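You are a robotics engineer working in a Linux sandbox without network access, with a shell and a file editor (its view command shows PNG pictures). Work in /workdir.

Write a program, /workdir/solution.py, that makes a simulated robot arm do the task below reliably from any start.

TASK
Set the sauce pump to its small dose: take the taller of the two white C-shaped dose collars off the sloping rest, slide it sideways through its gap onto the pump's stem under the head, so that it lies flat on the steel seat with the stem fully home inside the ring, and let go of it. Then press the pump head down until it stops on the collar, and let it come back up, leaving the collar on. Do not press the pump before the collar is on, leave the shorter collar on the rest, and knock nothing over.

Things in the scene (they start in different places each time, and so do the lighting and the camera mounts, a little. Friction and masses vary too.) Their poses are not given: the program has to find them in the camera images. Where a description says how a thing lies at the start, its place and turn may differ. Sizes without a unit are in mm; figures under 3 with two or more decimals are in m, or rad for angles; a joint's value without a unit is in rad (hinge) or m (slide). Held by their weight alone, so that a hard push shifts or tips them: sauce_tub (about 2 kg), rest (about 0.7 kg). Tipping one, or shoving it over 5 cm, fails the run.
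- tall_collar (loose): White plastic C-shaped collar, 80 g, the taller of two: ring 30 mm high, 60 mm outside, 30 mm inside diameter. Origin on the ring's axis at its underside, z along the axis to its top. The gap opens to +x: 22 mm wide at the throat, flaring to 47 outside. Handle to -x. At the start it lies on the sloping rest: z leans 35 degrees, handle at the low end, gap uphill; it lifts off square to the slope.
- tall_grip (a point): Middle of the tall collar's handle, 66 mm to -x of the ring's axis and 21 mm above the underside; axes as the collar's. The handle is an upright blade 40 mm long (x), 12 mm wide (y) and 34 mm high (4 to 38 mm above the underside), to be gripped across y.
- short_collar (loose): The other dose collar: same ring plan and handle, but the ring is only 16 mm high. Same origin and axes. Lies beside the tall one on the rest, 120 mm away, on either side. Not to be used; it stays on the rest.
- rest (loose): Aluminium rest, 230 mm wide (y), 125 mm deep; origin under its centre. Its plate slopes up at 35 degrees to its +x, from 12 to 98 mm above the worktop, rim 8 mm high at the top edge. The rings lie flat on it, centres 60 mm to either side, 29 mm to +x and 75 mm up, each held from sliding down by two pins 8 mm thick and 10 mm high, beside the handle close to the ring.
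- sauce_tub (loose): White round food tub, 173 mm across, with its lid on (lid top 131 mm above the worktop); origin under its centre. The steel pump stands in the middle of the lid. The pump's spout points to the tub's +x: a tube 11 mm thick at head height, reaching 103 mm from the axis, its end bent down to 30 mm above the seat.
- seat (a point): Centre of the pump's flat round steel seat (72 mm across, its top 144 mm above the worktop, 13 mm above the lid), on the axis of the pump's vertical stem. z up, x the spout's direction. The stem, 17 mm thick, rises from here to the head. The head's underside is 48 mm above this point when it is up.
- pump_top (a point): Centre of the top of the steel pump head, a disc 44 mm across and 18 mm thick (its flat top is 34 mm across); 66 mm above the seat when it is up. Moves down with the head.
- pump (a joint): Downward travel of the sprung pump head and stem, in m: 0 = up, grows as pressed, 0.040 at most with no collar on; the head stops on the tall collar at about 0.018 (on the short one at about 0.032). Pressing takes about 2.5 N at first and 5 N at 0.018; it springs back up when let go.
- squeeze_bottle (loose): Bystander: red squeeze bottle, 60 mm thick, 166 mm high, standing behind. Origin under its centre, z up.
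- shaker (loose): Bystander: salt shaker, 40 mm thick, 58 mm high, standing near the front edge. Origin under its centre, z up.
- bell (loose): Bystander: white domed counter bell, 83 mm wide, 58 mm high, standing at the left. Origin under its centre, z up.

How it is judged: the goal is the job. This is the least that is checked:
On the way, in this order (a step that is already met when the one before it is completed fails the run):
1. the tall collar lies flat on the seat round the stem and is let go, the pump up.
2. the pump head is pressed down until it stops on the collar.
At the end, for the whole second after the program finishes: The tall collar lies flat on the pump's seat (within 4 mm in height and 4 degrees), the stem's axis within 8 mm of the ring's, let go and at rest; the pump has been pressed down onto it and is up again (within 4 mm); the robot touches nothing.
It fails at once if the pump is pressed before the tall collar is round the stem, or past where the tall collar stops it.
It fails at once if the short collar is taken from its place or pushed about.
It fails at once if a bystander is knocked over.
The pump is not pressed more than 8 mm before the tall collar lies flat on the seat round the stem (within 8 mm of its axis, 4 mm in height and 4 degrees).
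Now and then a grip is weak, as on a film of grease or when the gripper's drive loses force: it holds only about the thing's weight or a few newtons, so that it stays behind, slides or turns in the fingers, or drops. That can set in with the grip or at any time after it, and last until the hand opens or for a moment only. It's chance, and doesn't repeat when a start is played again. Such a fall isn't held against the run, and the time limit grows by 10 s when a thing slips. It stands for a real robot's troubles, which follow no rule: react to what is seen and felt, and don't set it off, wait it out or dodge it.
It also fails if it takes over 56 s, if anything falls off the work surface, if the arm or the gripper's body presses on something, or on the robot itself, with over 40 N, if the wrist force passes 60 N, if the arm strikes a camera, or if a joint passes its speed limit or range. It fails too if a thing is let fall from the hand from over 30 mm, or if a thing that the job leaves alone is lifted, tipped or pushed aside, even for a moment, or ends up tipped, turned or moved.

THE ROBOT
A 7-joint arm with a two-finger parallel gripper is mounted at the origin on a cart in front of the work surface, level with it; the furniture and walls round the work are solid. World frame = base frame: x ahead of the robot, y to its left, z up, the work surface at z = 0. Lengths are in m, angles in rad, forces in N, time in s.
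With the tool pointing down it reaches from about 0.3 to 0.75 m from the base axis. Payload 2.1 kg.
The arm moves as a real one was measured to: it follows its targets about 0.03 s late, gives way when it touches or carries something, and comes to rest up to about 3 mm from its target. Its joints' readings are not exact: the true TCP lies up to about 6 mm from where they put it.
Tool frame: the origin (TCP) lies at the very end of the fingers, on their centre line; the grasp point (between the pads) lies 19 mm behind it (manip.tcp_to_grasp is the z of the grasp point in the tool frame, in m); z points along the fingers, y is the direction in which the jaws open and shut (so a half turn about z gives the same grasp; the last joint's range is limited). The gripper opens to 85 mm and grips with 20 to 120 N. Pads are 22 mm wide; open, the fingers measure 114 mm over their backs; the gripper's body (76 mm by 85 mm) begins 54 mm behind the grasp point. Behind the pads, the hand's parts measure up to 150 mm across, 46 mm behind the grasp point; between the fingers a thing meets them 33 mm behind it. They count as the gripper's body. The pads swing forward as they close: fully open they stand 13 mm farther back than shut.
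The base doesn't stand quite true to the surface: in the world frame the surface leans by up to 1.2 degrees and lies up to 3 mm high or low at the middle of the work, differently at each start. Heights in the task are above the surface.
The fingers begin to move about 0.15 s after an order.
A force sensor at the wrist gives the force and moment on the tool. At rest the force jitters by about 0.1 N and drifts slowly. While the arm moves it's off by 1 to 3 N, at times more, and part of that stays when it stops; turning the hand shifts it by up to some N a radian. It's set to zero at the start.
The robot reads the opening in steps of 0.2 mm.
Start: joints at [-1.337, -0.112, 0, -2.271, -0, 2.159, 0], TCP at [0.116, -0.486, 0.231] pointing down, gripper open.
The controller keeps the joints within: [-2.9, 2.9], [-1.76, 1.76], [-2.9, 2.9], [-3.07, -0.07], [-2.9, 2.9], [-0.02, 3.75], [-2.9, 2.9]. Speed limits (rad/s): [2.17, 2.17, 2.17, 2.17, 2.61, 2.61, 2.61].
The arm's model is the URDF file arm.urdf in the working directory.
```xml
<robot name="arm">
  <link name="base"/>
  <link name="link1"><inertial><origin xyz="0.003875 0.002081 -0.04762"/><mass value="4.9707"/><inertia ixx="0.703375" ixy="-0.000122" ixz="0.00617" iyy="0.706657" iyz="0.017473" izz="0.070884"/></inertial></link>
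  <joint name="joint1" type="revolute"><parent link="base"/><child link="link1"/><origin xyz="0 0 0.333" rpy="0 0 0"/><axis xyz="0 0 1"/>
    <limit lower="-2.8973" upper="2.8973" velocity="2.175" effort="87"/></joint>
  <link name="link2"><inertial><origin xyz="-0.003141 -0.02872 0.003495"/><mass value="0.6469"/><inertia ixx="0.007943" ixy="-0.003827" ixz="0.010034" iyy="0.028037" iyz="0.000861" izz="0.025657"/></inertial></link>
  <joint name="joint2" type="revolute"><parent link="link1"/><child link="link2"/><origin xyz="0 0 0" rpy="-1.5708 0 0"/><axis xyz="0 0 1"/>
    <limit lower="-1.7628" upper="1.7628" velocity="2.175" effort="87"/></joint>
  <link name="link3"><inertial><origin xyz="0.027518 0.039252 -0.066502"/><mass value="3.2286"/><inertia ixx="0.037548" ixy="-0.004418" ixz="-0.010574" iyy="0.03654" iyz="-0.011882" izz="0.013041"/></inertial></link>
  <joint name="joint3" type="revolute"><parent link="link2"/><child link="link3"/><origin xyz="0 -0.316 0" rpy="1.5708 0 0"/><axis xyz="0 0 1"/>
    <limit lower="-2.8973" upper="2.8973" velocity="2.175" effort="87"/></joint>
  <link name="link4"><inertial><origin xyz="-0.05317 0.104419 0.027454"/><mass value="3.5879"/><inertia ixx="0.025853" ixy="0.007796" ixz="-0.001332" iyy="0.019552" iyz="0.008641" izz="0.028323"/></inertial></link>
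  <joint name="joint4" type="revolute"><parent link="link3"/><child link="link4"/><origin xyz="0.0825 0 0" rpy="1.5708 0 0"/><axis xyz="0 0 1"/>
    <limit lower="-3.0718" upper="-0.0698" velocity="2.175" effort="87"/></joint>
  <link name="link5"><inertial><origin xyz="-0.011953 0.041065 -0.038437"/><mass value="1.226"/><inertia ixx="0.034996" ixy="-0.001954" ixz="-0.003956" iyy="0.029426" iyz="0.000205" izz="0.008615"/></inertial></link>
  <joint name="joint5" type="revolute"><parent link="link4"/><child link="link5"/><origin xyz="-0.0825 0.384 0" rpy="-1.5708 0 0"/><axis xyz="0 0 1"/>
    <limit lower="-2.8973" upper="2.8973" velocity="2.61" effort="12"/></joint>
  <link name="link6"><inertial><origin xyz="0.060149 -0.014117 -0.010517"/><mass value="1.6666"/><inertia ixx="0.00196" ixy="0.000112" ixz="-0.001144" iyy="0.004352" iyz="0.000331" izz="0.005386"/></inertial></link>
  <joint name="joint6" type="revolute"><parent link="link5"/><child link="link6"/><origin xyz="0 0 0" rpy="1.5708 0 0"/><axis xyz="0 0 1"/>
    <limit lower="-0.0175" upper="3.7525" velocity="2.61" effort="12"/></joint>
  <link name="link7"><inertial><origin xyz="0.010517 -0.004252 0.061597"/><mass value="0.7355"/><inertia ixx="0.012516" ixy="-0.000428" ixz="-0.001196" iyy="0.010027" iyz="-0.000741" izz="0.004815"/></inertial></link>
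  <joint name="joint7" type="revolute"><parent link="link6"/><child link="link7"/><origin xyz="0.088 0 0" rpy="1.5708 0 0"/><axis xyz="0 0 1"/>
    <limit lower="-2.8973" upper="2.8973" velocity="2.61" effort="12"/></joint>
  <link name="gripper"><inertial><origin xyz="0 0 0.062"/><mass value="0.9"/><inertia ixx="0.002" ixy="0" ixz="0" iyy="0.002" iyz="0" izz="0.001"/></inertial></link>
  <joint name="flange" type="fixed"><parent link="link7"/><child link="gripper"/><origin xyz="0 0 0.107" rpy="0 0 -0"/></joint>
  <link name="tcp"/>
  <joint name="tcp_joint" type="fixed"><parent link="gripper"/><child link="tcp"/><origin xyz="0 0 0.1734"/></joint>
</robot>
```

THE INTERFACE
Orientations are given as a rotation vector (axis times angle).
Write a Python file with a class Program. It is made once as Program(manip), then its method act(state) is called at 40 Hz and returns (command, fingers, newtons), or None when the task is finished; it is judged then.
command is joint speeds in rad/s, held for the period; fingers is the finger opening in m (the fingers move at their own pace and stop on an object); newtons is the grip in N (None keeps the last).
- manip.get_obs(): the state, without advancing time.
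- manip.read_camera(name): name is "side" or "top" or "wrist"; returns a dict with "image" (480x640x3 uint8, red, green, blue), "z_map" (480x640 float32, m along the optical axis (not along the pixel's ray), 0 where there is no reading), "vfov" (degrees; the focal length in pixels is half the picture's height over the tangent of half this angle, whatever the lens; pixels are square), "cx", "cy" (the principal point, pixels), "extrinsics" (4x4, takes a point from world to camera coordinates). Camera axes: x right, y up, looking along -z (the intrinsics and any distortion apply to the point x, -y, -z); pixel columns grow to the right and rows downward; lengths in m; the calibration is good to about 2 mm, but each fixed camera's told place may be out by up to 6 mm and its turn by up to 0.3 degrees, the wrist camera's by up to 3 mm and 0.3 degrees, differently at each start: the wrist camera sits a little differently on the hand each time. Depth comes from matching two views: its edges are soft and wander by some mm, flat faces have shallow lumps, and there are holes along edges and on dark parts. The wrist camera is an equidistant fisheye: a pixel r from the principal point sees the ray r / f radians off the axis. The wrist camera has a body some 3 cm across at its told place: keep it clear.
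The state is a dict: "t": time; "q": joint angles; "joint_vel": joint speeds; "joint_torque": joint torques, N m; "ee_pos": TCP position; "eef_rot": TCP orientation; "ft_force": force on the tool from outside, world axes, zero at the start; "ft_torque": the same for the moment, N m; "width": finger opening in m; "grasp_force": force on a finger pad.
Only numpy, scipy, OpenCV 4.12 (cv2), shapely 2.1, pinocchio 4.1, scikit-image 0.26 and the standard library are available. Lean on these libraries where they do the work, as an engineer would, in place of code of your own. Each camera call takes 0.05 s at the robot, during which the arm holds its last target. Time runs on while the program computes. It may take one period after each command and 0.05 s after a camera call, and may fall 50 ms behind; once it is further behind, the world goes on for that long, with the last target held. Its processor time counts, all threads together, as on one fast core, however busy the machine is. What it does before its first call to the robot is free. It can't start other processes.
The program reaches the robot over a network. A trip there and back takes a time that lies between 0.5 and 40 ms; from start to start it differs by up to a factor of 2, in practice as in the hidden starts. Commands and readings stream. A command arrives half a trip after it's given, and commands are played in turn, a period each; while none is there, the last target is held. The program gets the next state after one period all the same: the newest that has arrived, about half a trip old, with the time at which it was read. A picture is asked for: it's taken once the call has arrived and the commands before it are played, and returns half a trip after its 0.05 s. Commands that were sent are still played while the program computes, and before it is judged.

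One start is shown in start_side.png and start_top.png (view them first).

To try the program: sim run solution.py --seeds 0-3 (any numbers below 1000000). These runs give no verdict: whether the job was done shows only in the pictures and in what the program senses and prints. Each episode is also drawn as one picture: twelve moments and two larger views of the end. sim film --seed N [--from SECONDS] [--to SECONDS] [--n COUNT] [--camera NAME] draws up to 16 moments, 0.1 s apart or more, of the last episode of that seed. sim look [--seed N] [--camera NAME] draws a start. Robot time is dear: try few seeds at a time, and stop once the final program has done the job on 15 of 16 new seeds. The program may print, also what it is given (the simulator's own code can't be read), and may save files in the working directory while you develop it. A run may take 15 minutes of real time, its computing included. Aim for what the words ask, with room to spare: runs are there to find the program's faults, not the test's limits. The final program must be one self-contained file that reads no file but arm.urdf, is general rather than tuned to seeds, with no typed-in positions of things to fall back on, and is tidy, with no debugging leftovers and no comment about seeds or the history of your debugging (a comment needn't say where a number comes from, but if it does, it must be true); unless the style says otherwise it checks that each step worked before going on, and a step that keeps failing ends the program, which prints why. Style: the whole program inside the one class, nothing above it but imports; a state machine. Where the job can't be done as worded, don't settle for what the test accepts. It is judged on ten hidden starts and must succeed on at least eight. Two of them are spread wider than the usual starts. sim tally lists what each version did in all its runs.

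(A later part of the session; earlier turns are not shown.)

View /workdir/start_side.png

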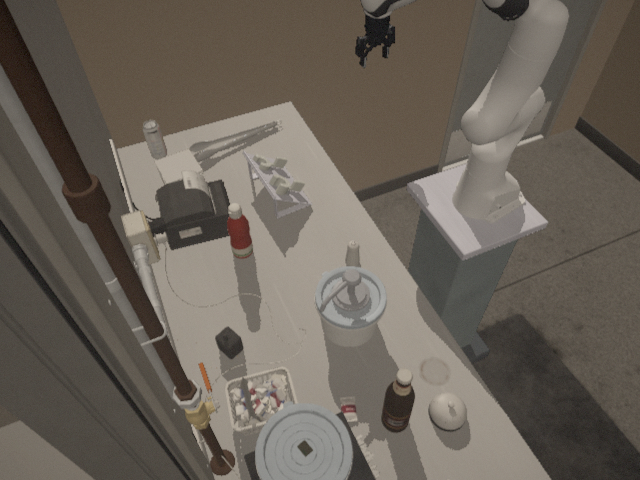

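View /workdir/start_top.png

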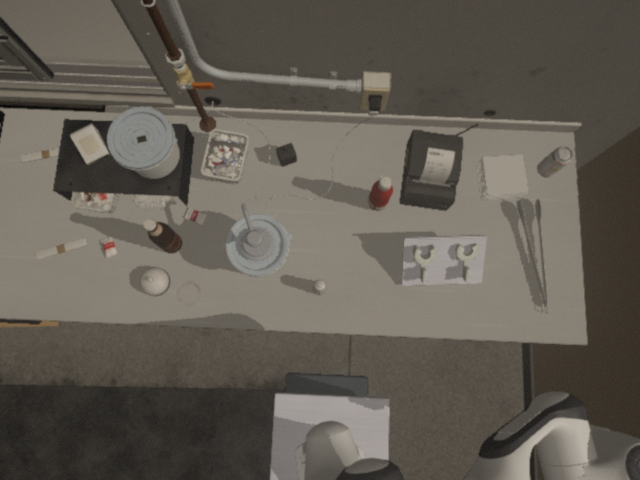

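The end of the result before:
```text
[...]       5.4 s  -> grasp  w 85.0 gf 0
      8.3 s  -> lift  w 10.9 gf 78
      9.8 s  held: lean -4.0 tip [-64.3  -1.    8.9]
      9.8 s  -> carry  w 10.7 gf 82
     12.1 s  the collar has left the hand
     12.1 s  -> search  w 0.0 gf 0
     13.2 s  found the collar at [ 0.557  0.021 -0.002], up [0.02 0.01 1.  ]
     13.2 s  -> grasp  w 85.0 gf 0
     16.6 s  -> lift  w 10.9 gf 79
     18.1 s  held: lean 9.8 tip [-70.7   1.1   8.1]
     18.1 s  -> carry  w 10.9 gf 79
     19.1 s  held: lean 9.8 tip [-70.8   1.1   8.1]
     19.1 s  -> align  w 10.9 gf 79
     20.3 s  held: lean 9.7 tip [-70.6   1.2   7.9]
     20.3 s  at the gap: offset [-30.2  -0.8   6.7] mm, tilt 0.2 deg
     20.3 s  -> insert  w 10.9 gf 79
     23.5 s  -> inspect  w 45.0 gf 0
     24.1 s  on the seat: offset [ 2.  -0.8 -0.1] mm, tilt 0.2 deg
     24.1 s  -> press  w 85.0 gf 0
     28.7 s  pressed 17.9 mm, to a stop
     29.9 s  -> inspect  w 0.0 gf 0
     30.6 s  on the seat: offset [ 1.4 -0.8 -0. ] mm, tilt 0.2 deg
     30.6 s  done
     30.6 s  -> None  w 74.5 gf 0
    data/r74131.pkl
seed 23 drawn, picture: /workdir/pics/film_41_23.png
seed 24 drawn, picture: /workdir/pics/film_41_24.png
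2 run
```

```bash
cd /workdir; sed -n 1,470p solution.py
```

```bash
cd /workdir; sed -n '471,$p' solution.py
```

```text
from collections import deque

import cv2
import numpy as np
import pinocchio as pin
from scipy import ndimage
from scipy.interpolate import CubicSpline
from scipy.optimize import least_squares
from scipy.spatial.transform import Rotation


class Program:
    """Puts the tall dose collar on the sauce pump and presses the pump once.

    A state machine: each state_* method is a generator that yields one joint speed
    command per period and returns the name of the next state (None ends the program).

    The collar is held with the wrist camera on the ring's side of the hand, so that
    ring and pump are measured in one picture. Poses are 4x4 matrices in the world
    frame unless said otherwise; units are m, rad, N and s.
    """

    DT = 0.025
    SPEED_LIMIT = np.array([2.17] * 4 + [2.61] * 3)
    TRIES = 6                       # times a state may be entered

    SLOPE = np.radians(35)
    RING_HEIGHT = 0.030
    TIP = 0.0186                    # the ring's tips, ahead of its axis
    SEAT_HEIGHT = 0.144
    HEAD_TOP = 0.066                # above the seat
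    STROKE = 0.018                  # of the head, down to the tall collar

    GRIP = (-0.068, 0.0, 0.027)     # grasp point in the collar's frame
    GRIP_INVERTED = (-0.066, 0.0, 0.015)
    LEAN = np.radians(10)           # of the hand towards the ring; spares the elbow at the rest
    GRIP_FORCE, LIGHT_FORCE = 80, 20
    OPEN, AJAR, EASED, SHUT = 0.085, 0.045, 0.0114, 0.0

    MOUTH = 0.030                   # ring axis to stem when the stem is just outside the gap
    SKIM = 0.006                    # collar above the seat while it slides on
    DRAG = 0.12                     # longest draw when a collar is laid down

    # Outlines for clearance, mirrored across y: two in the tool frame, two along the world's axes.
    FINGERS = ((0, 0.03, 0), (0, 0.055, -0.02))
    BODY = ((0, 0.075, -0.06), (0.04, 0.04, -0.07), (-0.04, 0.04, -0.07),
            (-0.08, 0.025, -0.125), (0.05, 0.05, -0.18), (-0.05, 0.05, -0.18))
    WRIST = ((0, 0.05, -0.07), (0.07, 0.05, -0.035), (-0.07, 0.05, -0.035))
    SWING = ((0.015, 0.015, -0.09), (-0.015, 0.015, -0.09))

    CELL = 0.004                    # height map of the worktop
    MAP_ORIGIN = np.array([0.2, -0.7])
    MAP_SHAPE = (176, 351)

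    # ------------------------------------------------------------------ state machine

    def __init__(self, manip):
        cv2.setNumThreads(1)
        self.manip = manip
        self.model = pin.buildModelFromUrdf("arm.urdf")
        self.data = self.model.createData()
        self.tcp = self.model.getFrameId("tcp")
        self.low = self.model.lowerPositionLimit
        self.high = self.model.upperPositionLimit
        self.skin, self.normals = self.sample_collar()
        self.rays = {}
        self.forces = deque(maxlen=3)
        self.camera_shift = 0.0     # the wrist camera's error across the jaws
        self.fingers, self.newtons = self.OPEN, self.GRIP_FORCE
        self.held = None            # the collar's pose in the tool frame while it is carried
        self.target = None          # the joint target that the commands add up to
        self.table = None           # the worktop's frame
        self.seat = None            # the seat's centre in that frame
        self.spout = None           # the spout's heading
        self.heading = None         # along which the collar slides on
        self.plate = None           # the rest's slope, midway between the rings
        self.collar = None          # the tall collar, as last known
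        self.short = None           # the short collar
        self.skim = self.SKIM
        self.pressed = False
        self.visits = {}
        self.state, self.step = "survey", None

    def act(self, state):
        self.obs = state
        self.forces.append(state["ft_force"])
        self.force = np.median(self.forces, axis=0)
        if self.target is None:
            self.target = np.array(state["q"], float)
        if self.held is not None and self.holding():
            self.collar = self.tool() @ self.held
        while self.state:
            if self.step is None:
                self.visits[self.state] = self.visits.get(self.state, 0) + 1
                if self.visits[self.state] > self.TRIES:
                    self.give_up(f"step '{self.state}' keeps failing")
                    break
                self.step = getattr(self, "state_" + self.state)()
            try:
                return next(self.step), self.fingers, self.newtons
            except StopIteration as end:
                self.state, self.step = end.value, None
            except RuntimeError as trouble:
                self.give_up(f"{trouble} in step '{self.state}'")
        return None

    def give_up(self, why):
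        self.report("giving up: " + why)
        self.state = None

    def report(self, text):
        print(f"{self.obs['t']:5.1f} s  {text}")

    # ------------------------------------------------------------------ states

    def state_survey(self):
        """Map the worktop from above and find the tub and the rest roughly."""
        yield from self.wait(self.DT)
        self.map_worktop(self.look("top")["points"])
        if not self.find_tub_and_rest():
            self.report("tub or rest not seen from above")
            return "survey"
        self.calibrate_wrist_camera(self.look())
        return "view_pump"

    def state_view_pump(self):
        """Measure the pump from close by."""
        yield from self.travel([self.pump_view()])
        view = yield from self.steady_look()
        error = self.worktop_error(view)
        self.table, self.plate, self.collar = (self.raised(pose, error) for pose in (self.table, self.plate, self.collar))
        if not self.locate_pump(view):
            self.report("pump not recognised")
            return "view_pump"
        return "view_rest"

    def state_view_rest(self):
        """Measure both collars on the rest and tell the tall one from the short one."""
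        grasp = self.grasp_pose(self.collar)
        yield from self.travel([self.raised(grasp, 0.11), grasp, *self.lift_from(grasp)])
        view = yield from self.steady_look()
        if not self.locate_collars(view):
            self.report("the two collars not told apart")
            return "view_rest"
        return "grasp"

    def state_grasp(self):
        """Look at the collar from just above, come down and shut the fingers on its handle."""
        leans = self.leans()
        grasps = [self.grasp_pose(self.collar, lean) for lean in leans]
        self.fingers, self.newtons = self.OPEN, self.GRIP_FORCE
        chosen = yield from self.travel(*[[self.raised(grasp, 0.07), grasp, *self.lift_from(grasp)]
                                          for grasp in grasps])
        view = yield from self.steady_look()
        collar = self.fit_collar(view, [self.collar], hidden=0.7)
        if collar is None:
            self.report("the collar is not where it was")
            return "search"
        self.collar = collar
        grasp = self.grasp_pose(collar, leans[chosen])
        self.fingers = self.AJAR
        free = yield from self.move([self.raised(grasp, 0.035), grasp], 0.12, limit=12)
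        if free:
            yield from self.settle(grasp)
            yield from self.set_fingers(self.SHUT)
        if not free or not self.holding():
            self.report("missed the handle")
            yield from self.let_go()
            return "search"
        self.held = np.linalg.inv(self.tool()) @ collar
        return "back_off" if self.by_stem() else "lift"

    def state_lift(self):
        """Lift the collar square off what it lies on, then straight up."""
        yield from self.move(self.lift_from(self.fk(self.target)), 0.12, limit=20)
        view = yield from self.steady_look()
        return self.check_hold(view) or "carry"

    def state_carry(self):
        """Bring the collar level beside the tub, its gap towards the stem."""
        headings = self.headings()
        chosen = yield from self.travel(*[[self.collar_at(0.1, 0.030, heading), self.collar_at(0, 0, heading)]
                                          for heading in headings])
        self.heading = headings[chosen]
        view = yield from self.steady_look()
        return self.check_hold(view) or "align"

    def state_align(self):
        """Line the gap up with the stem, measuring both in the same picture."""
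        self.skim = self.SKIM
        free = yield from self.move([self.collar_at(0.060, 0.014),
                                     self.collar_at(self.MOUTH, self.skim + 0.001)], 0.12, limit=8)
        for _ in range(4):
            view = yield from self.steady_look()
            trouble = self.check_hold(view)
            if trouble:
                return trouble
            if not free or not self.locate_pump(view):
                break
            offset, tilt = self.misfit(self.collar)
            self.report(f"at the gap: offset {np.round(offset * 1e3, 1)} mm, tilt {np.degrees(tilt):.1f} deg")
            level = tilt < np.radians(2)
            if level and abs(offset[1]) < 0.0012 and abs(offset[2] - self.skim) < 0.003:
                return "insert"
            if not level and offset[2] < 0.003:
                self.report("the ring has sagged onto the seat; sliding it on from there")
                self.skim = 0.0005
            free = yield from self.move([self.corrected(self.collar_at(self.MOUTH, self.skim))], 0.05, limit=8)
        self.report("could not line the gap up with the stem")
        return "back_off"

    def state_insert(self):
        """Slide the collar round the stem, lower it onto the seat and let go."""
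        free = yield from self.move([self.corrected(self.collar_at(0, self.skim))], 0.04, limit=6)
        if not free:
            self.report("the collar caught on the way in")
            return "back_off"
        yield from self.settle(self.collar_at(-0.001, self.skim / 2))
        yield from self.move([self.corrected(self.collar_at(-0.001, -0.0005))], 0.012, limit=3)
        yield from self.let_go()
        return "inspect"

    def state_back_off(self):
        """Draw the collar out from under the pump's head for another try."""
        offset = self.collar[:3, 3] - self.site()[:3, 3]
        away = offset if np.hypot(*offset[:2]) > 0.025 else -self.collar[:3, 0]
        away = np.array([*away[:2], 0]) / np.hypot(*away[:2])
        here, out = self.fk(self.target), offset @ away
        yield from self.move([self.raised(here, 0.004),
                              self.shifted(here, max(0.055 - out, 0.005) * away + (0, 0, 0.007)),
                              self.shifted(here, max(0.1 - out, 0.02) * away + (0, 0, 0.045))], 0.08, limit=10)
        view = yield from self.steady_look()
        return self.check_hold(view) or "carry"

    def state_inspect(self):
        """Make sure that the collar lies flat on the seat, round the stem."""
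        yield from self.travel([self.pump_view()])
        view = yield from self.steady_look()
        if not self.locate_pump(view):
            self.report("pump not recognised")
            return "inspect"
        collar = self.fit_collar(view, [self.collar], hidden=0.7)
        if collar is None:
            return "search"
        self.collar = collar
        offset, tilt = self.misfit(collar)
        self.report(f"on the seat: offset {np.round(offset * 1e3, 1)} mm, tilt {np.degrees(tilt):.1f} deg")
        if np.hypot(*offset[:2]) > 0.006 or abs(offset[2]) > 0.003 or tilt > np.radians(3.5):
            return "grasp"
        if not self.pressed:
            return "press"
        self.report("done")
        return None

    def state_press(self):
        """Push the head down with the shut fingertips until it stops, and let it rise."""
        def tips(height):
            return self.site() @ self.pose((0, 0, self.HEAD_TOP + height), np.pi, 0, np.pi)

        self.fingers, self.newtons = self.SHUT, self.GRIP_FORCE
        yield from self.move([tips(0.025)], 0.15, limit=15)
        yield from self.set_fingers(self.SHUT)
        yield from self.move([tips(0.007)], 0.05, limit=15)
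        yield from self.settle(tips(0.007))
        stopped = yield from self.push_down(0.007 + self.STROKE + 0.007, 0.018, 11)
        yield from self.wait(0.3)
        stroke = self.into(tips(0), self.obs["ee_pos"])[2]
        self.pressed = stopped and abs(stroke - self.STROKE) < 0.006
        self.report(f"pressed {stroke * 1e3:.1f} mm, {'to a stop' if stopped else 'no stop felt'}")
        yield from self.move([tips(0.006)], 0.05)
        yield from self.move([tips(0.030)], 0.15)
        self.fingers = self.OPEN
        return "inspect"

    def state_set_down(self):
        """Lay a collar that has turned in the fingers on a free spot, to take it anew.

        Its tips are put on the worktop and the hand draws back and down, so that it swings flat."""
        yield from self.move([self.raised(self.fk(self.target), 0.04)], 0.2, limit=20)
        yield from self.travel(*self.set_down_options())
        view = yield from self.steady_look()
        if not self.measure_hold(view):
            return "search"
        worktop = self.raised(self.table, self.worktop_error(view))
        gap = self.into(worktop, self.apply(self.collar, self.skin))[:, 2].min()
        yield from self.move([self.raised(self.fk(self.target), min(0.01 - gap, 0))], 0.1, limit=6)
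        yield from self.wait(0.15)
        baseline = self.force[2]
        self.fingers, self.newtons = self.EASED, self.LIGHT_FORCE
        yield from self.push_down(0.014, 0.03, 3)

        pivot = self.pivot(self.tool())
        ahead = np.cross(self.collar[:3, 1], (0, 0, 1))
        lever = self.apply(self.collar, np.array([self.TIP, 0, 0])) - pivot
        length, behind = np.linalg.norm(lever), max(lever @ ahead, 0)
        height, flat = self.into(worktop, pivot)[2], self.into(self.collar, pivot)[2]
        if self.nose_down() < np.radians(82):
            yield from self.draw(-ahead, self.DRAG, baseline + 8, height - flat - 0.002,
                                 lambda drawn: height - np.sqrt(max(length ** 2 - (behind + drawn) ** 2, flat ** 2)))
        yield from self.wait(0.15)
        yield from self.let_go()
        return "search"

    def state_search(self):
        """Look for a lost collar: where it was last seen, then about the rest and the tub."""
        self.held, self.fingers = None, self.OPEN
        yield from self.move([self.raised(self.fk(self.target), 0.03)], 0.2, limit=20)
        rest, tub = self.plate[:2, 3], self.seat[:2]
        for spot in (self.collar[:2, 3], (rest + tub) / 2, rest - (0.03, 0.12), tub + (0.1, 0.1), tub + (-0.1, 0.15)):
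            if (yield from self.travel(*self.views_of(spot), optional=True)) is not None:
                view = yield from self.steady_look()
                collar = self.find_stray(view)
                if collar is not None:
                    self.collar = collar
                    self.report(f"found the collar at {np.round(collar[:3, 3], 3)}, up {np.round(collar[2, :3], 2)}")
                    return "grasp" if abs(collar[2, 2]) > 0.6 else "tip_flat"
        raise RuntimeError("the collar is nowhere to be seen")

    def state_tip_flat(self):
        """Roll a collar that stands on edge over onto its underside, a fingertip on its top."""
        rise = self.skin @ self.collar[2, :3]
        crest = self.skin[rise > rise.max() - 0.002]
        top = self.apply(self.collar, np.array([*crest[:, :2].mean(axis=0), crest[:, 2].min() + 0.001]))
        height = np.ptp(rise)
        over = -np.array([*self.collar[:2, 2], 0]) / np.hypot(*self.collar[:2, 2])
        yaws = np.arctan2(over[1], over[0]) + np.radians([0, 90, 180, 270])
        hands = sorted((self.pose(top, yaw, 0, np.pi) for yaw in yaws),
                       key=lambda hand: (self.crowding(hand), -hand[:3, 0] @ self.tool()[:3, 0]))
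        self.fingers = self.SHUT
        chosen = yield from self.travel(*[[self.raised(hand, 0.04), self.shifted(hand, 0.6 * height * over)]
                                          for hand in hands])
        yield from self.move([self.raised(hands[chosen], 0.008)], 0.08, limit=6)
        yield from self.settle(self.raised(hands[chosen], 0.008))
        baseline = self.force[2]
        yield from self.push_down(0.014, 0.02, 2)
        yield from self.draw(over, 0.6 * height, baseline + 3, height,
                             lambda drawn: height - np.sqrt(height ** 2 - drawn ** 2))
        return "search"

    # ------------------------------------------------------------------ task geometry

    def grasp_pose(self, collar, lean=LEAN):
        """The tool pose that holds the handle, either way up, the wrist camera over the ring."""
        upright = lean > -np.pi / 2
        grip = self.pose(self.GRIP if upright else self.GRIP_INVERTED, 0, lean)
        return collar @ grip @ self.pose((0, 0, self.manip.tcp_to_grasp), np.pi * upright, 0, np.pi)

    def leans(self):
        """Leans of the hand to try for the collar as it lies; those that clear other things first."""
        if self.collar[2, 2] < 0:
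            leans = np.radians([-135, -150, -170])
        else:
            leans = np.minimum([self.LEAN, *np.radians([0, -12, -25, -40])], np.radians(25) - self.nose_down())
        return sorted(leans, key=lambda lean: self.crowding(self.grasp_pose(self.collar, lean)))

    def nose_down(self):
        """How far the collar is pitched, ring downwards."""
        return np.arctan2(-self.collar[2, 0], self.collar[2, 2])

    def lift_from(self, grasp):
        clear = self.shifted(grasp, 0.022 * self.collar[:3, 2] * np.sign(self.collar[2, 2]))
        return [clear, self.raised(clear, 0.08)]

    def by_stem(self):
        """Whether the ring reaches under the pump's head."""
        offset = self.misfit(self.collar)[0]
        return np.hypot(*offset[:2]) < 0.06 and offset[2] > -0.03

    def views_of(self, spot):
        """Ways to hold the wrist camera high over a spot, those that turn the hand least first."""
        spot = spot * np.clip(np.linalg.norm(spot), 0.4, 0.66) / np.linalg.norm(spot)
        yaws = np.arctan2(spot[1], spot[0]) + np.radians([-140, -90, -45, 0, 45, 90, 140])
        views = [self.pose((*spot, 0), yaw, 0, np.pi) @ self.pose((0.02, 0, 0)) for yaw in yaws]
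        views.sort(key=lambda view: -view[:3, 0] @ self.tool()[:3, 0])
        nearby = np.linalg.norm(np.indices(self.MAP_SHAPE).T * self.CELL + self.MAP_ORIGIN - spot, axis=2).T < 0.11
        height = np.clip(self.heights[nearby].max() + 0.05, 0.25, 0.3)
        return [[self.raised(view, height)] for view in views]

    def set_down_options(self):
        """Poses over free strips of the worktop, for laying the held collar down; the best first."""
        hand_tilt = np.clip(-self.lean() - np.pi / 4, 0, np.pi / 4)
        pitch = -self.lean() - hand_tilt
        hang = self.pose((0, 0, 0), 0, pitch)
        hang[2, 3] = 0.125 - self.pivot(hang @ np.linalg.inv(self.held))[2]
        room = cv2.distanceTransform(self.bare, cv2.DIST_L2, 5) * self.CELL
        x, y, yaw = np.mgrid[0.3:0.72:0.02, -0.5:0.5:0.02, -np.pi:np.pi:np.pi / 8].reshape(3, -1)
        spots, ahead = np.c_[x, y], np.c_[np.cos(yaw), np.sin(yaw)]
        width = np.min([room[self.cells(spots - back * ahead)] for back in np.arange(-0.01, 0.17, 0.03)], axis=0)
        hand = np.linalg.norm(spots - 0.1 * ahead, axis=1)
        facing = np.cross(self.collar[:3, 1], (0, 0, 1))[:2]
        cost = (np.linalg.norm(spots - self.collar[:2, 3], axis=1) - 0.08 * ahead @ facing
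                + 20 * (0.08 - width).clip(0) + 3 * (abs(hand - 0.52) - 0.1).clip(0))
        options = []
        for index in np.argsort(cost)[:200:5]:
            start = self.table @ self.pose((*spots[index], 0), yaw[index]) @ hang @ np.linalg.inv(self.held)
            end = self.shifted(start, (*(-0.09 * ahead[index]), 0))
            end[2, 3] = 0.025
            if width[index] > 0.04 and self.hand_clearance(end) > 0:
                options.append([start, end, self.shifted(end, (*((0.09 - self.DRAG) * ahead[index]), 0))])
        return options

    def site(self, heading=None):
        """The seat's frame, turned so that the collar slides on along +x."""
        return self.table @ self.pose(self.seat, self.heading if heading is None else heading)

    def collar_at(self, back, up, heading=None):
        """The tool pose that puts the held collar this far short of and above its place."""
        return self.site(heading) @ self.pose((-back, 0, up)) @ np.linalg.inv(self.held)

    def pump_view(self):
        return self.grasp_pose(self.site() @ self.pose((-0.035, 0, 0.095)), 0)

    def misfit(self, collar):
        """A collar's offset from the seat's centre, and its tilt."""
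        local = np.linalg.inv(self.site()) @ collar
        return local[:3, 3], np.arccos(min(local[2, 2], 1))

    def headings(self):
        """Headings to slide on along that suit the last joint and keep the hand off the spout."""
        bearing = np.arctan2(self.seat[1], self.seat[0])
        headings = bearing + np.radians([35, 20, -35, -60])
        to_spout = np.cos(headings - self.spout)
        return headings[to_spout >= min(to_spout.max(), np.cos(np.radians(115)))]

    def holding(self):
        return 0.005 < self.obs["width"] < 0.017

    def lean(self):
        """How far the hand leans towards the ring of the held collar."""
        return np.arctan2(-self.held[2, 0], -self.held[2, 2])

    def turned(self, angle, slide=0.0):
        """The held pose after the collar has swung its ring down about the pads and slid out."""
        pivot = self.pose(self.pivot(np.linalg.inv(self.held)))
        return self.held @ pivot @ self.pose((0, 0, 0), 0, angle) @ self.pose((slide, 0, 0)) @ np.linalg.inv(pivot)

    def measure_hold(self, view):
        """Update the collar's pose in the hand; False if it is gone.

        A collar that is there but not recognised is taken to be hanging."""
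        tool = self.tool()
        x, y, z = self.into(tool, view["points"]).T
        near = (np.hypot(x, z) < 0.1) & (abs(y) < 0.04)
        beyond_fingers = near & ((z > 0.005) | (x < -0.03))
        if not self.holding() or beyond_fingers.sum() < 40:
            self.report("the collar has left the hand")
            return False
        view = dict(view, points=view["points"][beyond_fingers | (near & (abs(y) < 0.005))])
        collar = self.fit_collar(view, [tool @ self.held], hidden=0.4)
        if collar is None:
            guesses = [tool @ self.turned(angle, slide)
                       for angle in np.radians(np.arange(-48, 121, 12)) for slide in (0, 0.012)]
            collar = self.fit_collar(view, guesses, hidden=0.8)
        if collar is None:
            self.held = self.turned(max(np.radians(70) - self.nose_down(), 0))
        else:
            self.held = np.linalg.inv(tool) @ collar
        self.collar = tool @ self.held
        return True

    def check_hold(self, view):
        """Measure the collar in the hand; name the state that deals with a slip, if any."""
        if not self.measure_hold(view):
            return "search"
        tips = self.into(self.held, np.zeros(3))
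        if np.radians(-15) < self.lean() < self.LEAN + np.radians(6) and tips[0] < -0.055 and 0 < tips[2] < 0.031:
            return None
        self.report("the collar sits badly in the fingers")
        return "back_off" if self.state == "align" else "set_down"
```

```text
    # ------------------------------------------------------------------ seeing

    def look(self, name="wrist"):
        """A depth picture with its points in the world frame, the blurred edges left out."""
        shot = self.manip.read_camera(name)
        depth = shot["z_map"]
        focal = depth.shape[0] / 2 / np.tan(np.radians(shot["vfov"]) / 2)
        if name not in self.rays:
            row, column = np.indices(depth.shape)
            x, y = (column - shot["cx"]) / focal, (shot["cy"] - row) / focal
            angle = np.hypot(x, y) + 1e-9
            stretch = np.tan(angle) / angle if name == "wrist" else 1
            self.rays[name] = np.dstack([x * stretch, y * stretch, -np.ones_like(x)])
        camera = np.linalg.inv(shot["extrinsics"])
        keep = depth > 0
        if name == "wrist":
            camera[:3, 3] -= self.camera_shift * self.tool()[:3, 1]
            filled = np.where(keep, depth, cv2.medianBlur(depth, 3))
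            keep &= cv2.morphologyEx(filled, cv2.MORPH_GRADIENT, np.ones((3, 3))) < 0.05 * depth
            keep[1::2] = keep[:, 1::2] = False
        points = self.apply(camera, self.rays[name][keep] * depth[keep, None])
        return dict(shot, focal=focal, camera=camera, points=points)

    def steady_look(self):
        yield from self.wait(0.2)
        return self.look()

    def calibrate_wrist_camera(self, view):
        """The open pads lie evenly about the tool's axis, which shows the camera's sideways error."""
        x, y, z = self.into(self.tool(), view["points"]).T
        pads = y[(abs(x) < 0.008) & (abs(z + 0.03) < 0.01) & (abs(abs(y) - self.OPEN / 2) < 0.007)]
        if min((pads > 0).sum(), (pads < 0).sum()) > 10:
            self.camera_shift += (np.median(pads[pads > 0]) + np.median(pads[pads < 0])) / 2

    def map_worktop(self, points):
        """Fit the worktop's plane and map the heights above it."""
        far = self.MAP_ORIGIN + self.CELL * np.array(self.MAP_SHAPE)
        points = points[np.all((points > [*self.MAP_ORIGIN, -0.04]) & (points < [*far, 0.5]), axis=1)]
        terms = np.c_[points[:, :2], np.ones(len(points))]
        plane = np.zeros(3)
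        for band in (0.025, 0.012, 0.006, 0.004):
            near = abs(points[:, 2] - terms @ plane) < band
            plane = np.linalg.lstsq(terms[near], points[near, 2], rcond=None)[0]
        self.table = self.pose((0, 0, plane[2]), 0, -plane[0], plane[1])
        points = self.into(self.table, points)
        heights = np.full(self.MAP_SHAPE, -1, np.float32)
        np.maximum.at(heights, self.cells(points), points[:, 2])
        heights = np.where(heights > -1, heights, cv2.dilate(heights, np.ones((3, 3))))
        self.bare = cv2.medianBlur((abs(heights) < 0.012).astype(np.uint8), 5)
        self.worktop = cv2.fillConvexPoly(np.zeros_like(self.bare), cv2.convexHull(cv2.findNonZero(self.bare)), 1)
        self.heights = heights.clip(0) * self.worktop
        self.skyline = cv2.dilate(self.heights, cv2.getStructuringElement(cv2.MORPH_ELLIPSE, (9, 9)))

    def worktop_error(self, view):
        """How much higher than mapped the wrist camera sees the bare worktop."""
        points = self.into(self.table, view["points"])
        heights = points[(self.bare[self.cells(points)] > 0) & (abs(points[:, 2]) < 0.025), 2]
        return np.median(heights) if len(heights) > 500 else 0.0

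    def cells(self, points):
        index = np.round((points[:, :2] - self.MAP_ORIGIN) / self.CELL).astype(int)
        return tuple(index.clip(0, np.array(self.MAP_SHAPE) - 1).T)

    def find_tub_and_rest(self):
        """Match height templates of the tub and of the rest against the map."""
        half = 36
        x, y = np.mgrid[-half:half + 1, -half:half + 1] * self.CELL
        heights = np.pad(self.heights, 8)

        def match(template, mask):
            errors = cv2.matchTemplate(heights, template.astype(np.float32), cv2.TM_SQDIFF,
                                       mask=mask.astype(np.float32)) / mask.sum()
            best = np.unravel_index(errors.argmin(), errors.shape)
            return np.sqrt(errors[best]), self.MAP_ORIGIN + (np.array(best) + half - 8) * self.CELL

        def match_rest(yaw):
            u, v = x * np.cos(yaw) + y * np.sin(yaw), abs(y * np.cos(yaw) - x * np.sin(yaw))
            plate = (abs(u) < 0.058) & (v < 0.11)
            beside = (abs(u) < 0.058) & (abs(v - 0.125) < 0.005)
            return *match(plate * (0.058 + np.tan(self.SLOPE) * u), plate | beside), yaw

        r = np.hypot(x, y)
        tub = np.select([r < 0.02, r < 0.036, r < 0.087], [self.SEAT_HEIGHT + self.HEAD_TOP, self.SEAT_HEIGHT, 0.131])
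        tub_error, tub_at = match(tub, (r < 0.016) | (abs(r - 0.055) < 0.025) | (abs(r - 0.1) < 0.004))
        yaw = 0.0
        for turns in (np.arange(-90, 91, 15), np.arange(-8, 9, 4)):
            rest_error, rest_at, yaw = min((match_rest(yaw + turn) for turn in np.radians(turns)), key=lambda m: m[0])
        self.seat = np.array([*tub_at, self.SEAT_HEIGHT])
        self.heading = np.arctan2(tub_at[1], tub_at[0]) + np.radians(35)
        self.plate = self.table @ self.pose((*rest_at, 0), yaw) @ self.pose((0.029, 0, 0.075), 0, -self.SLOPE)
        ring_top = [(0.0225 * np.cos(turn), 0.0225 * np.sin(turn), 0.025) for turn in np.radians(range(70, 291, 10))]
        places = [self.plate @ self.pose((0, side, 0)) for side in (-0.06, 0.06)]
        self.collar = max(places, key=lambda place: self.heights[self.cells(self.apply(place, np.array(ring_top)))].mean())
        return tub_error < 0.035 and rest_error < 0.025

    def locate_pump(self, view):
        """Fit the raised head (and, the first time, find the spout) in a wrist picture."""
        points = self.into(self.table, view["points"]) - self.seat
        radius = np.hypot(*points[:, :2].T)
        first = self.spout is None
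        reach = 0.055 if first else 0.032
        head = points[(radius < reach) & (abs(points[:, 2] - self.HEAD_TOP) < (0.02 if first else 0.009))]
        if len(head) < 100:
            return False
        top = head[head[:, 2] > np.percentile(head[:, 2], 80) - 0.002]
        start = np.array([*np.median(top[:, :2], axis=0), np.median(top[:, 2]) - self.HEAD_TOP, 0.021])
        head = self.thin(head[head[:, 2] > start[2] + self.HEAD_TOP - 0.0035], 1000)
        fit = least_squares(lambda x: self.head_distance(head - x[:3], x[3]) / 0.0007, start,
                            loss="cauchy", x_scale=0.001, ftol=1e-5)
        if np.mean(abs(fit.fun) < 2) < 0.75 or (not first and abs(fit.x[2]) > 0.004):
            return False
        if first:
            points -= fit.x[:3]
            radius = np.hypot(*points[:, :2].T)
            spout = points[(abs(radius - 0.05) < 0.02) & (abs(points[:, 2] - 0.06) < 0.006)]
            if len(spout) < 20:
                return False
            self.spout = np.arctan2(np.median(spout[:, 1]), np.median(spout[:, 0]))
        self.seat = self.seat + fit.x[:3]
        return True

    def locate_collars(self, view):
        """Fit the rest's plate, then pick the collar whose ring stands higher above it."""
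        for band in (0.02, 0.008, 0.003):
            points = self.into(self.plate, view["points"])
            x, y, z = points.T
            bare = (abs(x + 0.03) < 0.05) & (abs(y) < 0.1) & (abs(abs(y) - 0.06) > 0.035) & (abs(z) < band)
            if bare.sum() < 100:
                return False
            a, b, c = np.linalg.lstsq(np.c_[x, y, np.ones_like(x)][bare], z[bare], rcond=None)[0]
            self.plate = self.plate @ self.pose((0, 0, c), 0, -a, b)
        points = self.into(self.plate, view["points"])
        standing = points[abs(points[:, 2] - 0.024) < 0.012]
        rings = []
        for side in (-0.06, 0.06):
            centroid = np.array([0, side])
            for _ in range(3):
                ring = standing[np.linalg.norm(standing[:, :2] - centroid, axis=1) < 0.04]
                if len(ring) < 100:
                    return False
                centroid = ring[:, :2].mean(axis=0)
            rings.append((np.median(ring[:, 2]), side, centroid))
        (low, short_side, _), (high, _, centroid) = sorted(rings, key=lambda ring: ring[0])
        if abs(high - self.RING_HEIGHT) > 0.004 or high - low < 0.008:
            return False
        collar = self.fit_collar(view, [self.plate @ self.pose((centroid[0] + 0.007, centroid[1], 0))])
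        if collar is None:
            return False
        self.collar = collar
        self.plate = collar @ self.pose((0, short_side, 0))
        self.short = collar @ self.pose((0, 2 * short_side, 0))
        return True

    def find_stray(self, view):
        """The collar's pose, whichever way up, among the points that nothing known accounts for."""
        points = view["points"]
        level = self.into(self.raised(self.table, self.worktop_error(view)), points)
        sloped = self.into(self.plate, points)
        pump = self.into(self.table @ self.pose(self.seat, self.spout), points)
        radius = np.hypot(*pump[:, :2].T)
        plan = self.into(self.plate @ self.pose((0, 0, 0), 0, self.SLOPE), points)
        at_rest = (abs(plan[:, 0] + 0.029) < 0.08) & (abs(plan[:, 1]) < 0.13)
        on_rest = (sloped[:, 2] > 0.012) & (self.collar_distance(self.into(self.short, points)) > 0.008)
        spout = (pump[:, 0] > 0) & (abs(pump[:, 1]) < 0.012) & (pump[:, 2] > 0.025)
        on_tub = (pump[:, 2] > 0.004) & (pump[:, 2] < 0.09) & (self.head_distance(pump) > 0.006) & (radius > 0.013) & ~spout
        on_top = level[:, 2] > self.skyline[self.cells(level)] + 0.006
        new = np.select([radius < 0.11, at_rest], [on_tub, on_rest], on_top)
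        new &= (level[:, 2] > 0.008) & (self.into(self.tool(), points)[:, 2] > 0.01)
        new &= (cv2.erode(self.worktop, np.ones((3, 3)), borderValue=0)[self.cells(level)] > 0)
        occupied = np.zeros(self.MAP_SHAPE, np.uint8)
        occupied[self.cells(level[new])] = 1
        labels = cv2.connectedComponents(cv2.dilate(occupied, np.ones((5, 5))))[1][self.cells(level)] * new
        sizes = np.bincount(labels)[1:]
        for label in np.argsort(-sizes)[:3]:
            cluster = points[labels == label + 1]
            if len(cluster) < 80 or np.ptp(cluster, axis=0).max() > 0.16:
                continue
            ground = self.plate if np.mean(at_rest[labels == label + 1]) > 0.5 else self.table
            middle, guesses = cluster.mean(axis=0), []
            for pitch, roll in np.radians([(0, 0), (0, 180), (90, 0), (-15, 90), (-15, -90)]):
                for yaw in np.radians(range(0, 360, 45)):
                    guess = ground @ self.pose((0, 0, 0), yaw, pitch, roll)
                    side = self.skin[self.normals @ guess[:3, :3].T @ (view["camera"][:3, 3] - middle) > 0.05]
                    guess = self.shifted(guess, middle - self.apply(guess, side).mean(axis=0))
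                    guesses.append(self.refine(cluster, guess, ((0.03, 150), (0.008, 150))))
            guesses.sort(key=lambda guess: abs(self.collar_distance(self.into(guess, cluster[::5]))).clip(0, 0.004).mean())
            collar = self.fit_collar(view, guesses[:6], hidden=0.6)
            if collar is not None and np.mean(abs(self.collar_distance(self.into(collar, cluster))) < 0.004) > 0.5:
                return collar
        return None

    def fit_collar(self, view, guesses, hidden=0.5):
        """The tall collar's pose, refined from the best guess; None if the picture disagrees."""
        fits = [self.refine(view["points"], guess, ((0.01, 300), (0.004, 300), (0.002, 1000))) for guess in guesses]
        scores = [self.agreement(view, collar) for collar in fits]
        best = np.argmax([seen - 2 * missing for seen, missing in scores])
        seen, missing = scores[best]
        return fits[best] if seen > 1 - hidden and missing < 0.06 else None

    def refine(self, points, collar, rounds):
        """Move a collar pose so that the points near it lie on its surface; rounds: (gate, point count)."""
        points = points[np.linalg.norm(self.into(collar, points) - (-0.03, 0, 0.02), axis=1) < 0.08]
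        for gate, count in rounds:
            local = self.into(collar, points)
            rise = (local - (0, 0, self.RING_HEIGHT / 2)) @ collar[2, :3] if collar[2, 2] < 0.6 else local[:, 2] - 0.015
            local = self.thin(local[(self.collar_distance(local) < gate) & (rise > -0.009)], count)
            if len(local) < 30:
                break

            def misses(step):
                moved = (local - step[:3]) @ pin.exp3(step[3:])
                return np.r_[self.collar_distance(moved), step * np.repeat([0.1, 0.005], 3)] / (gate / 3)

            step = least_squares(misses, np.zeros(6), loss="cauchy", max_nfev=10,
                                 x_scale=np.repeat([0.003, 0.06], 3), ftol=1e-3).x
            collar = collar @ pin.SE3(pin.exp3(step[3:]), step[:3]).homogeneous
        return collar

    def agreement(self, view, collar):
        """The shares of the collar's near side that the picture shows, and that it sees through."""
        to_camera = np.linalg.inv(view["camera"]) @ collar
        points = self.apply(to_camera, self.skin)
        facing = -np.sum(self.normals @ to_camera[:3, :3].T * points, axis=1) / np.linalg.norm(points, axis=1)
        x, y, z = points[facing > 0.4].T
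        off_axis = np.hypot(x, y) + 1e-9
        scale = view["focal"] * np.arctan2(off_axis, -z) / off_axis
        pixels = [view["cy"] - y * scale, view["cx"] + x * scale]
        depth = ndimage.map_coordinates(view["z_map"], pixels, order=0)
        nearest = ndimage.map_coordinates(cv2.erode(view["z_map"], np.ones((5, 5))), pixels, order=0)
        return np.mean(abs(depth + z) < 0.003), np.mean(nearest + z > 0.006)

    # ------------------------------------------------------------------ shapes (signed distances)

    @staticmethod
    def solid(*slabs):
        """The distance to the intersection of slabs that stand square to each other."""
        slabs = np.array(slabs)
        return np.linalg.norm(slabs.clip(0), axis=0) + slabs.max(axis=0).clip(None, 0)

    def collar_distance(self, points):
        x, y, z = points[:, 0], abs(points[:, 1]), points[:, 2]
        flare = 0.830 * (x - 0.0102) - 0.558 * (y - 0.011)
        plan = np.maximum(abs(np.hypot(x, y) - 0.0225) - 0.0075, flare)
        ring = self.solid(plan, abs(z - self.RING_HEIGHT / 2) - self.RING_HEIGHT / 2)
        neck = self.solid(abs(x + 0.038) - 0.010, y - 0.006, abs(z - 0.008) - 0.004)
        handle = self.solid(abs(x + 0.066) - 0.018, y - 0.004, abs(z - 0.021) - 0.015) - 0.002
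        return np.minimum(ring, np.minimum(neck, handle))

    def head_distance(self, points, radius=0.022):
        """To the pump's head with its rounded edge; points are relative to the seat."""
        return self.solid(np.hypot(*points[:, :2].T) - radius + 0.006, abs(points[:, 2] - 0.057) - 0.003) - 0.006

    def sample_collar(self):
        """Points spread over the collar's surface, and their normals."""
        points = np.random.default_rng(0).uniform((-0.09, -0.034, -0.004), (0.024, 0.034, 0.042), (80000, 3))
        points = points[abs(self.collar_distance(points)) < 0.0003]
        normals = np.array([self.collar_distance(points + nudge) - self.collar_distance(points - nudge)
                            for nudge in 1e-4 * np.eye(3)]).T / 2e-4
        return points, normals

    # ------------------------------------------------------------------ planning

    def fk(self, q):
        pin.framesForwardKinematics(self.model, self.data, q)
        return self.data.oMf[self.tcp].homogeneous

    def jacobian(self, q):
        return pin.computeFrameJacobian(self.model, self.data, q, self.tcp, pin.LOCAL_WORLD_ALIGNED)

    def tool(self):
        return self.fk(self.obs["q"])

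    def pivot(self, tool):
        """The grasp point, about which a loosely held collar swings."""
        return tool[:3, 3] + self.manip.tcp_to_grasp * tool[:3, 2]

    def intrusion(self, q, zone=0.35):
        """How far each joint has gone into the zone next to its limits, signed the way out."""
        return (self.low + zone - q).clip(0) - (q - self.high + zone).clip(0)

    def ik(self, pose, q, relax=0, gain=1.0, elbow=0.0):
        """Joints for a tool pose near q, or None; the first `relax` steps also shun the limits."""
        for count in range(relax + 15):
            now = self.fk(q)
            error = np.r_[pose[:3, 3] - now[:3, 3], pin.log3(pose[:3, :3] @ now[:3, :3].T)]
            if count >= relax and abs(error).max() < 2e-5:
                return q if not self.intrusion(q, 0.03).any() else None
            jacobian = self.jacobian(q)
            inverse = jacobian.T @ np.linalg.inv(jacobian @ jacobian.T + 1e-5 * np.eye(6))
            step = inverse @ error
            if count < relax:
                wish = gain * self.intrusion(q)
                wish[2] -= elbow * q[2]
                step += wish - inverse @ jacobian @ wish
            q = q + step * min(1, 0.3 / (abs(step).max() + 1e-12))
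        return None

    def line(self, q, poses):
        """Joint waypoints from q along straight lines through the poses, or None."""
        path = [q]
        for goal in poses:
            start = self.fk(path[-1])
            turn = pin.log3(start[:3, :3].T @ goal[:3, :3])
            shift = goal[:3, 3] - start[:3, 3]
            steps = max(np.linalg.norm(shift) / 0.01, np.linalg.norm(turn) / 0.06)
            count = 1 + int(steps)
            for share in np.arange(1, count + 1) / count:
                between = pin.SE3(start[:3, :3] @ pin.exp3(share * turn), start[:3, 3] + share * shift).homogeneous
                q = self.ik(between, path[-1], relax=1, gain=steps / count)
                if q is None:
                    return None
                path.append(q)
        return np.array(path)

    def postures(self, poses):
        """Joints for the first pose from which the others are in reach, the least strained first."""
        bearing = np.arctan2(poses[-1][1, 3], poses[-1][0, 3])
        wrists = ((0, 2.3, 2.3), (0, 2.3, 0), (0, 2.3, -2.3),
                  (1.2, 2.8, 1.4), (2.4, 3.0, 0.8), (-1.2, 2.8, -1.6), (-2.4, 3.0, -0.8))
        found = []
        for start in [self.target] + [np.array([bearing, 0.2, 0, -2.4, *wrist]) for wrist in wrists]:
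            q = self.ik(poses[0], start, relax=30, elbow=0.05)
            path = None if q is None else self.line(q, poses[1:])
            if path is not None:
                strain = 8 * abs(self.intrusion(path)).max() + 2 * np.ptp(path, axis=0).max()
                twist = abs(q[2]) + 5 * max(abs(path[:, 4]).max() - 1.7, 0)
                found.append((strain + twist + 0.4 * abs(q - self.target).max(), q))
        return [q for _, q in sorted(found, key=lambda posture: posture[0])]

    def height_over_map(self, points):
        points = self.into(self.table, points)
        return (points[:, 2] - self.skyline[self.cells(points)]).min()

    def body_clearance(self, tool):
        """The least height of gripper body, camera and flange above what was mapped."""
        return self.height_over_map(self.apply(tool, self.across(self.BODY)))

    def hand_clearance(self, tool):
        return min(self.body_clearance(tool), self.height_over_map(self.apply(tool, self.across(self.FINGERS))))

    def crowding(self, tool):
        """Zero if the gripper's body has room at this pose, else how much it lacks."""
        return max(0.005 - self.body_clearance(tool), 0)

    def clearance(self, q):
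        """The least clearance of hand, wrist and held collar, also if that should swing down."""
        tool = self.fk(q)
        points = [self.data.oMi[6].translation + self.across(self.WRIST)]
        if self.held is not None:
            points.append(self.apply(tool @ self.held, self.skin[::25]))
            points.append(self.pivot(tool) + self.across(self.SWING))
        return min(self.hand_clearance(tool), self.height_over_map(np.vstack(points)))

    def arc(self, goal):
        """A joint space path to the goal, bowed up or towards the base to clear things, or None."""
        direct = np.linspace(self.target, goal, 25)
        inverses = np.linalg.pinv([self.jacobian(q)[:3] for q in direct])
        bow = 1 - np.linspace(-1, 1, 25)[:, None] ** 4
        inward = -self.fk(direct[12])[:2, 3]
        inward /= np.linalg.norm(inward)
        ramp = np.linspace(-0.008, 0.1, 25)
        wanted = np.minimum(self.clearance(self.target) + ramp, self.clearance(goal) + ramp[::-1]).clip(None, 0.022)
        for size in np.arange(0, 0.25, 0.02):
            for direction in ((0, 0, 1), (*0.8 * inward, 0.6)):
                path = direct + size * bow * (inverses @ direction)
                if not self.intrusion(path, 0.02).any() and all(self.clearance(q) > room for q, room in zip(path, wanted)):
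                    return path
        return None

    # ------------------------------------------------------------------ moving

    def command(self, q):
        speeds = (q - self.target) / self.DT
        speeds /= max(1, abs(speeds / self.SPEED_LIMIT).max() / 0.85)
        self.target = self.target + speeds * self.DT
        return speeds

    def wait(self, seconds):
        for _ in range(round(seconds / self.DT)):
            yield np.zeros(7)

    def follow(self, path, speed, limit):
        """Run smoothly through joint waypoints; False if the force changed by more than the limit."""
        places = np.array([self.fk(q)[:3, 3] for q in path])
        times = np.maximum(np.linalg.norm(np.diff(places, axis=0), axis=1) / speed,
                           abs(np.diff(path, axis=0) / (0.75 * self.SPEED_LIMIT)).max(axis=1))
        times = np.r_[0, np.cumsum(times + 1e-5)]
        spline = CubicSpline(times / times[-1], path)
        swing = abs(path - path[0]).max()
        count = int(max(np.pi / 2 * times[-1], 0.2, np.sqrt(swing)) / self.DT)
        baseline = self.force
        for phase in np.arange(1, count + 1) * np.pi / count:
            if np.linalg.norm(self.force - baseline) > limit:
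                return False
            yield self.command(spline((1 - np.cos(phase)) / 2))
        return True

    def move(self, poses, speed, limit=np.inf):
        """Move the tool in straight lines through the poses; False if it met something."""
        path = self.line(self.target, poses)
        if path is None:
            raise RuntimeError("a pose is out of reach")
        return (yield from self.follow(path, speed, limit))

    def travel(self, *options, optional=False):
        """Go through free space to the start of the first feasible option; returns its index.

        An option is a list of poses that the tool is to pass in straight lines."""
        for index, poses in enumerate(options):
            path = self.route(poses)
            if path is not None:
                if not (yield from self.follow(path, 0.6, 30)):
                    raise RuntimeError("the hand met something on its way")
                return index
        if not optional:
            raise RuntimeError("no way to get there")
        return None

    def route(self, poses):
        path = self.line(self.target, poses) if self.is_near(poses[0]) else None
        if path is not None and not self.intrusion(path[1:], 0.1).any():
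            return self.line(self.target, poses[:1])
        arcs = (self.arc(q) for q in self.postures(poses))
        return next((path for path in arcs if path is not None), None)

    def is_near(self, pose):
        change = np.linalg.inv(self.fk(self.target)) @ pose
        return np.linalg.norm(change[:3, 3]) < 0.13 and np.linalg.norm(pin.log3(change[:3, :3])) < 0.35

    def step_to(self, pose):
        q = self.ik(pose, self.target, relax=1, gain=0.05)
        if q is None:
            raise RuntimeError("a pose is out of reach")
        return self.command(q)

    def push_down(self, distance, speed, force):
        """Creep down, the tool going no farther than the distance; True once this force resists."""
        up = self.table[:3, 2]
        start, origin, baseline = self.fk(self.target), self.obs["ee_pos"], self.force
        for gone in np.arange(0, distance + 0.02, speed * self.DT):
            if (self.force - baseline) @ up > force:
                return True
            if (origin - self.obs["ee_pos"]) @ up > distance:
                break
            yield self.step_to(self.shifted(start, -gone * up))
        return False

    def draw(self, direction, distance, force, depth, sag):
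        """Move sideways, sinking by up to sag(way gone) while the upward force is below `force`.

        Ends after the distance, or on having sunk by `depth`."""
        start, sunk = self.fk(self.target), 0.0
        for drawn in np.arange(0, distance, 0.05 * self.DT):
            sunk += np.clip(0.012 * (force - self.force[2]), -0.03, 0.09) * self.DT
            sunk = min(sunk, max(sag(drawn), 0) + 0.003)
            yield self.step_to(self.shifted(start, drawn * direction - (0, 0, sunk)))
            if sunk > depth:
                break

    def corrected(self, pose):
        """The target that brings the tool to a pose, given how far it now rests off its target."""
        return pose @ np.linalg.inv(self.tool()) @ self.fk(self.target)

    def settle(self, pose):
        yield from self.wait(0.15)
        yield from self.move([self.corrected(pose)], 0.03)
        yield from self.wait(0.1)

    def set_fingers(self, width):
        """Order an opening and wait until the fingers have come to rest."""
        self.fingers = width
        yield from self.wait(0.25)
        for _ in range(15):
            before = self.obs["width"]
            yield from self.wait(0.1)
            if abs(self.obs["width"] - before) < 0.0005:
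                break

    def let_go(self):
        """Open the fingers and rise clear of the handle."""
        self.held = None
        yield from self.set_fingers(self.AJAR)
        here = self.fk(self.target)
        yield from self.move([self.raised(here @ self.pose((0.008, 0, -0.03)), 0.025)], 0.15, limit=25)
        self.fingers = self.OPEN

    # ------------------------------------------------------------------ poses

    @staticmethod
    def pose(place, yaw=0.0, pitch=0.0, roll=0.0):
        return pin.SE3(pin.rpy.rpyToMatrix(roll, pitch, yaw), np.array(place, float)).homogeneous

    @staticmethod
    def shifted(pose, shift):
        moved = pose.copy()
        moved[:3, 3] += shift
        return moved

    def raised(self, pose, height):
        return self.shifted(pose, (0, 0, height))

    @staticmethod
    def apply(pose, points):
        return points @ pose[:3, :3].T + pose[:3, 3]

    @staticmethod
    def into(pose, points):
        return (points - pose[:3, 3]) @ pose[:3, :3]

    @staticmethod
    def across(outline):
        return np.vstack([np.multiply(outline, (1, side, 1)) for side in (-1, 0, 1)])

    @staticmethod
    def thin(points, count):
        return points[np.linspace(0, len(points) - 1, min(count, len(points))).astype(int)]
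```

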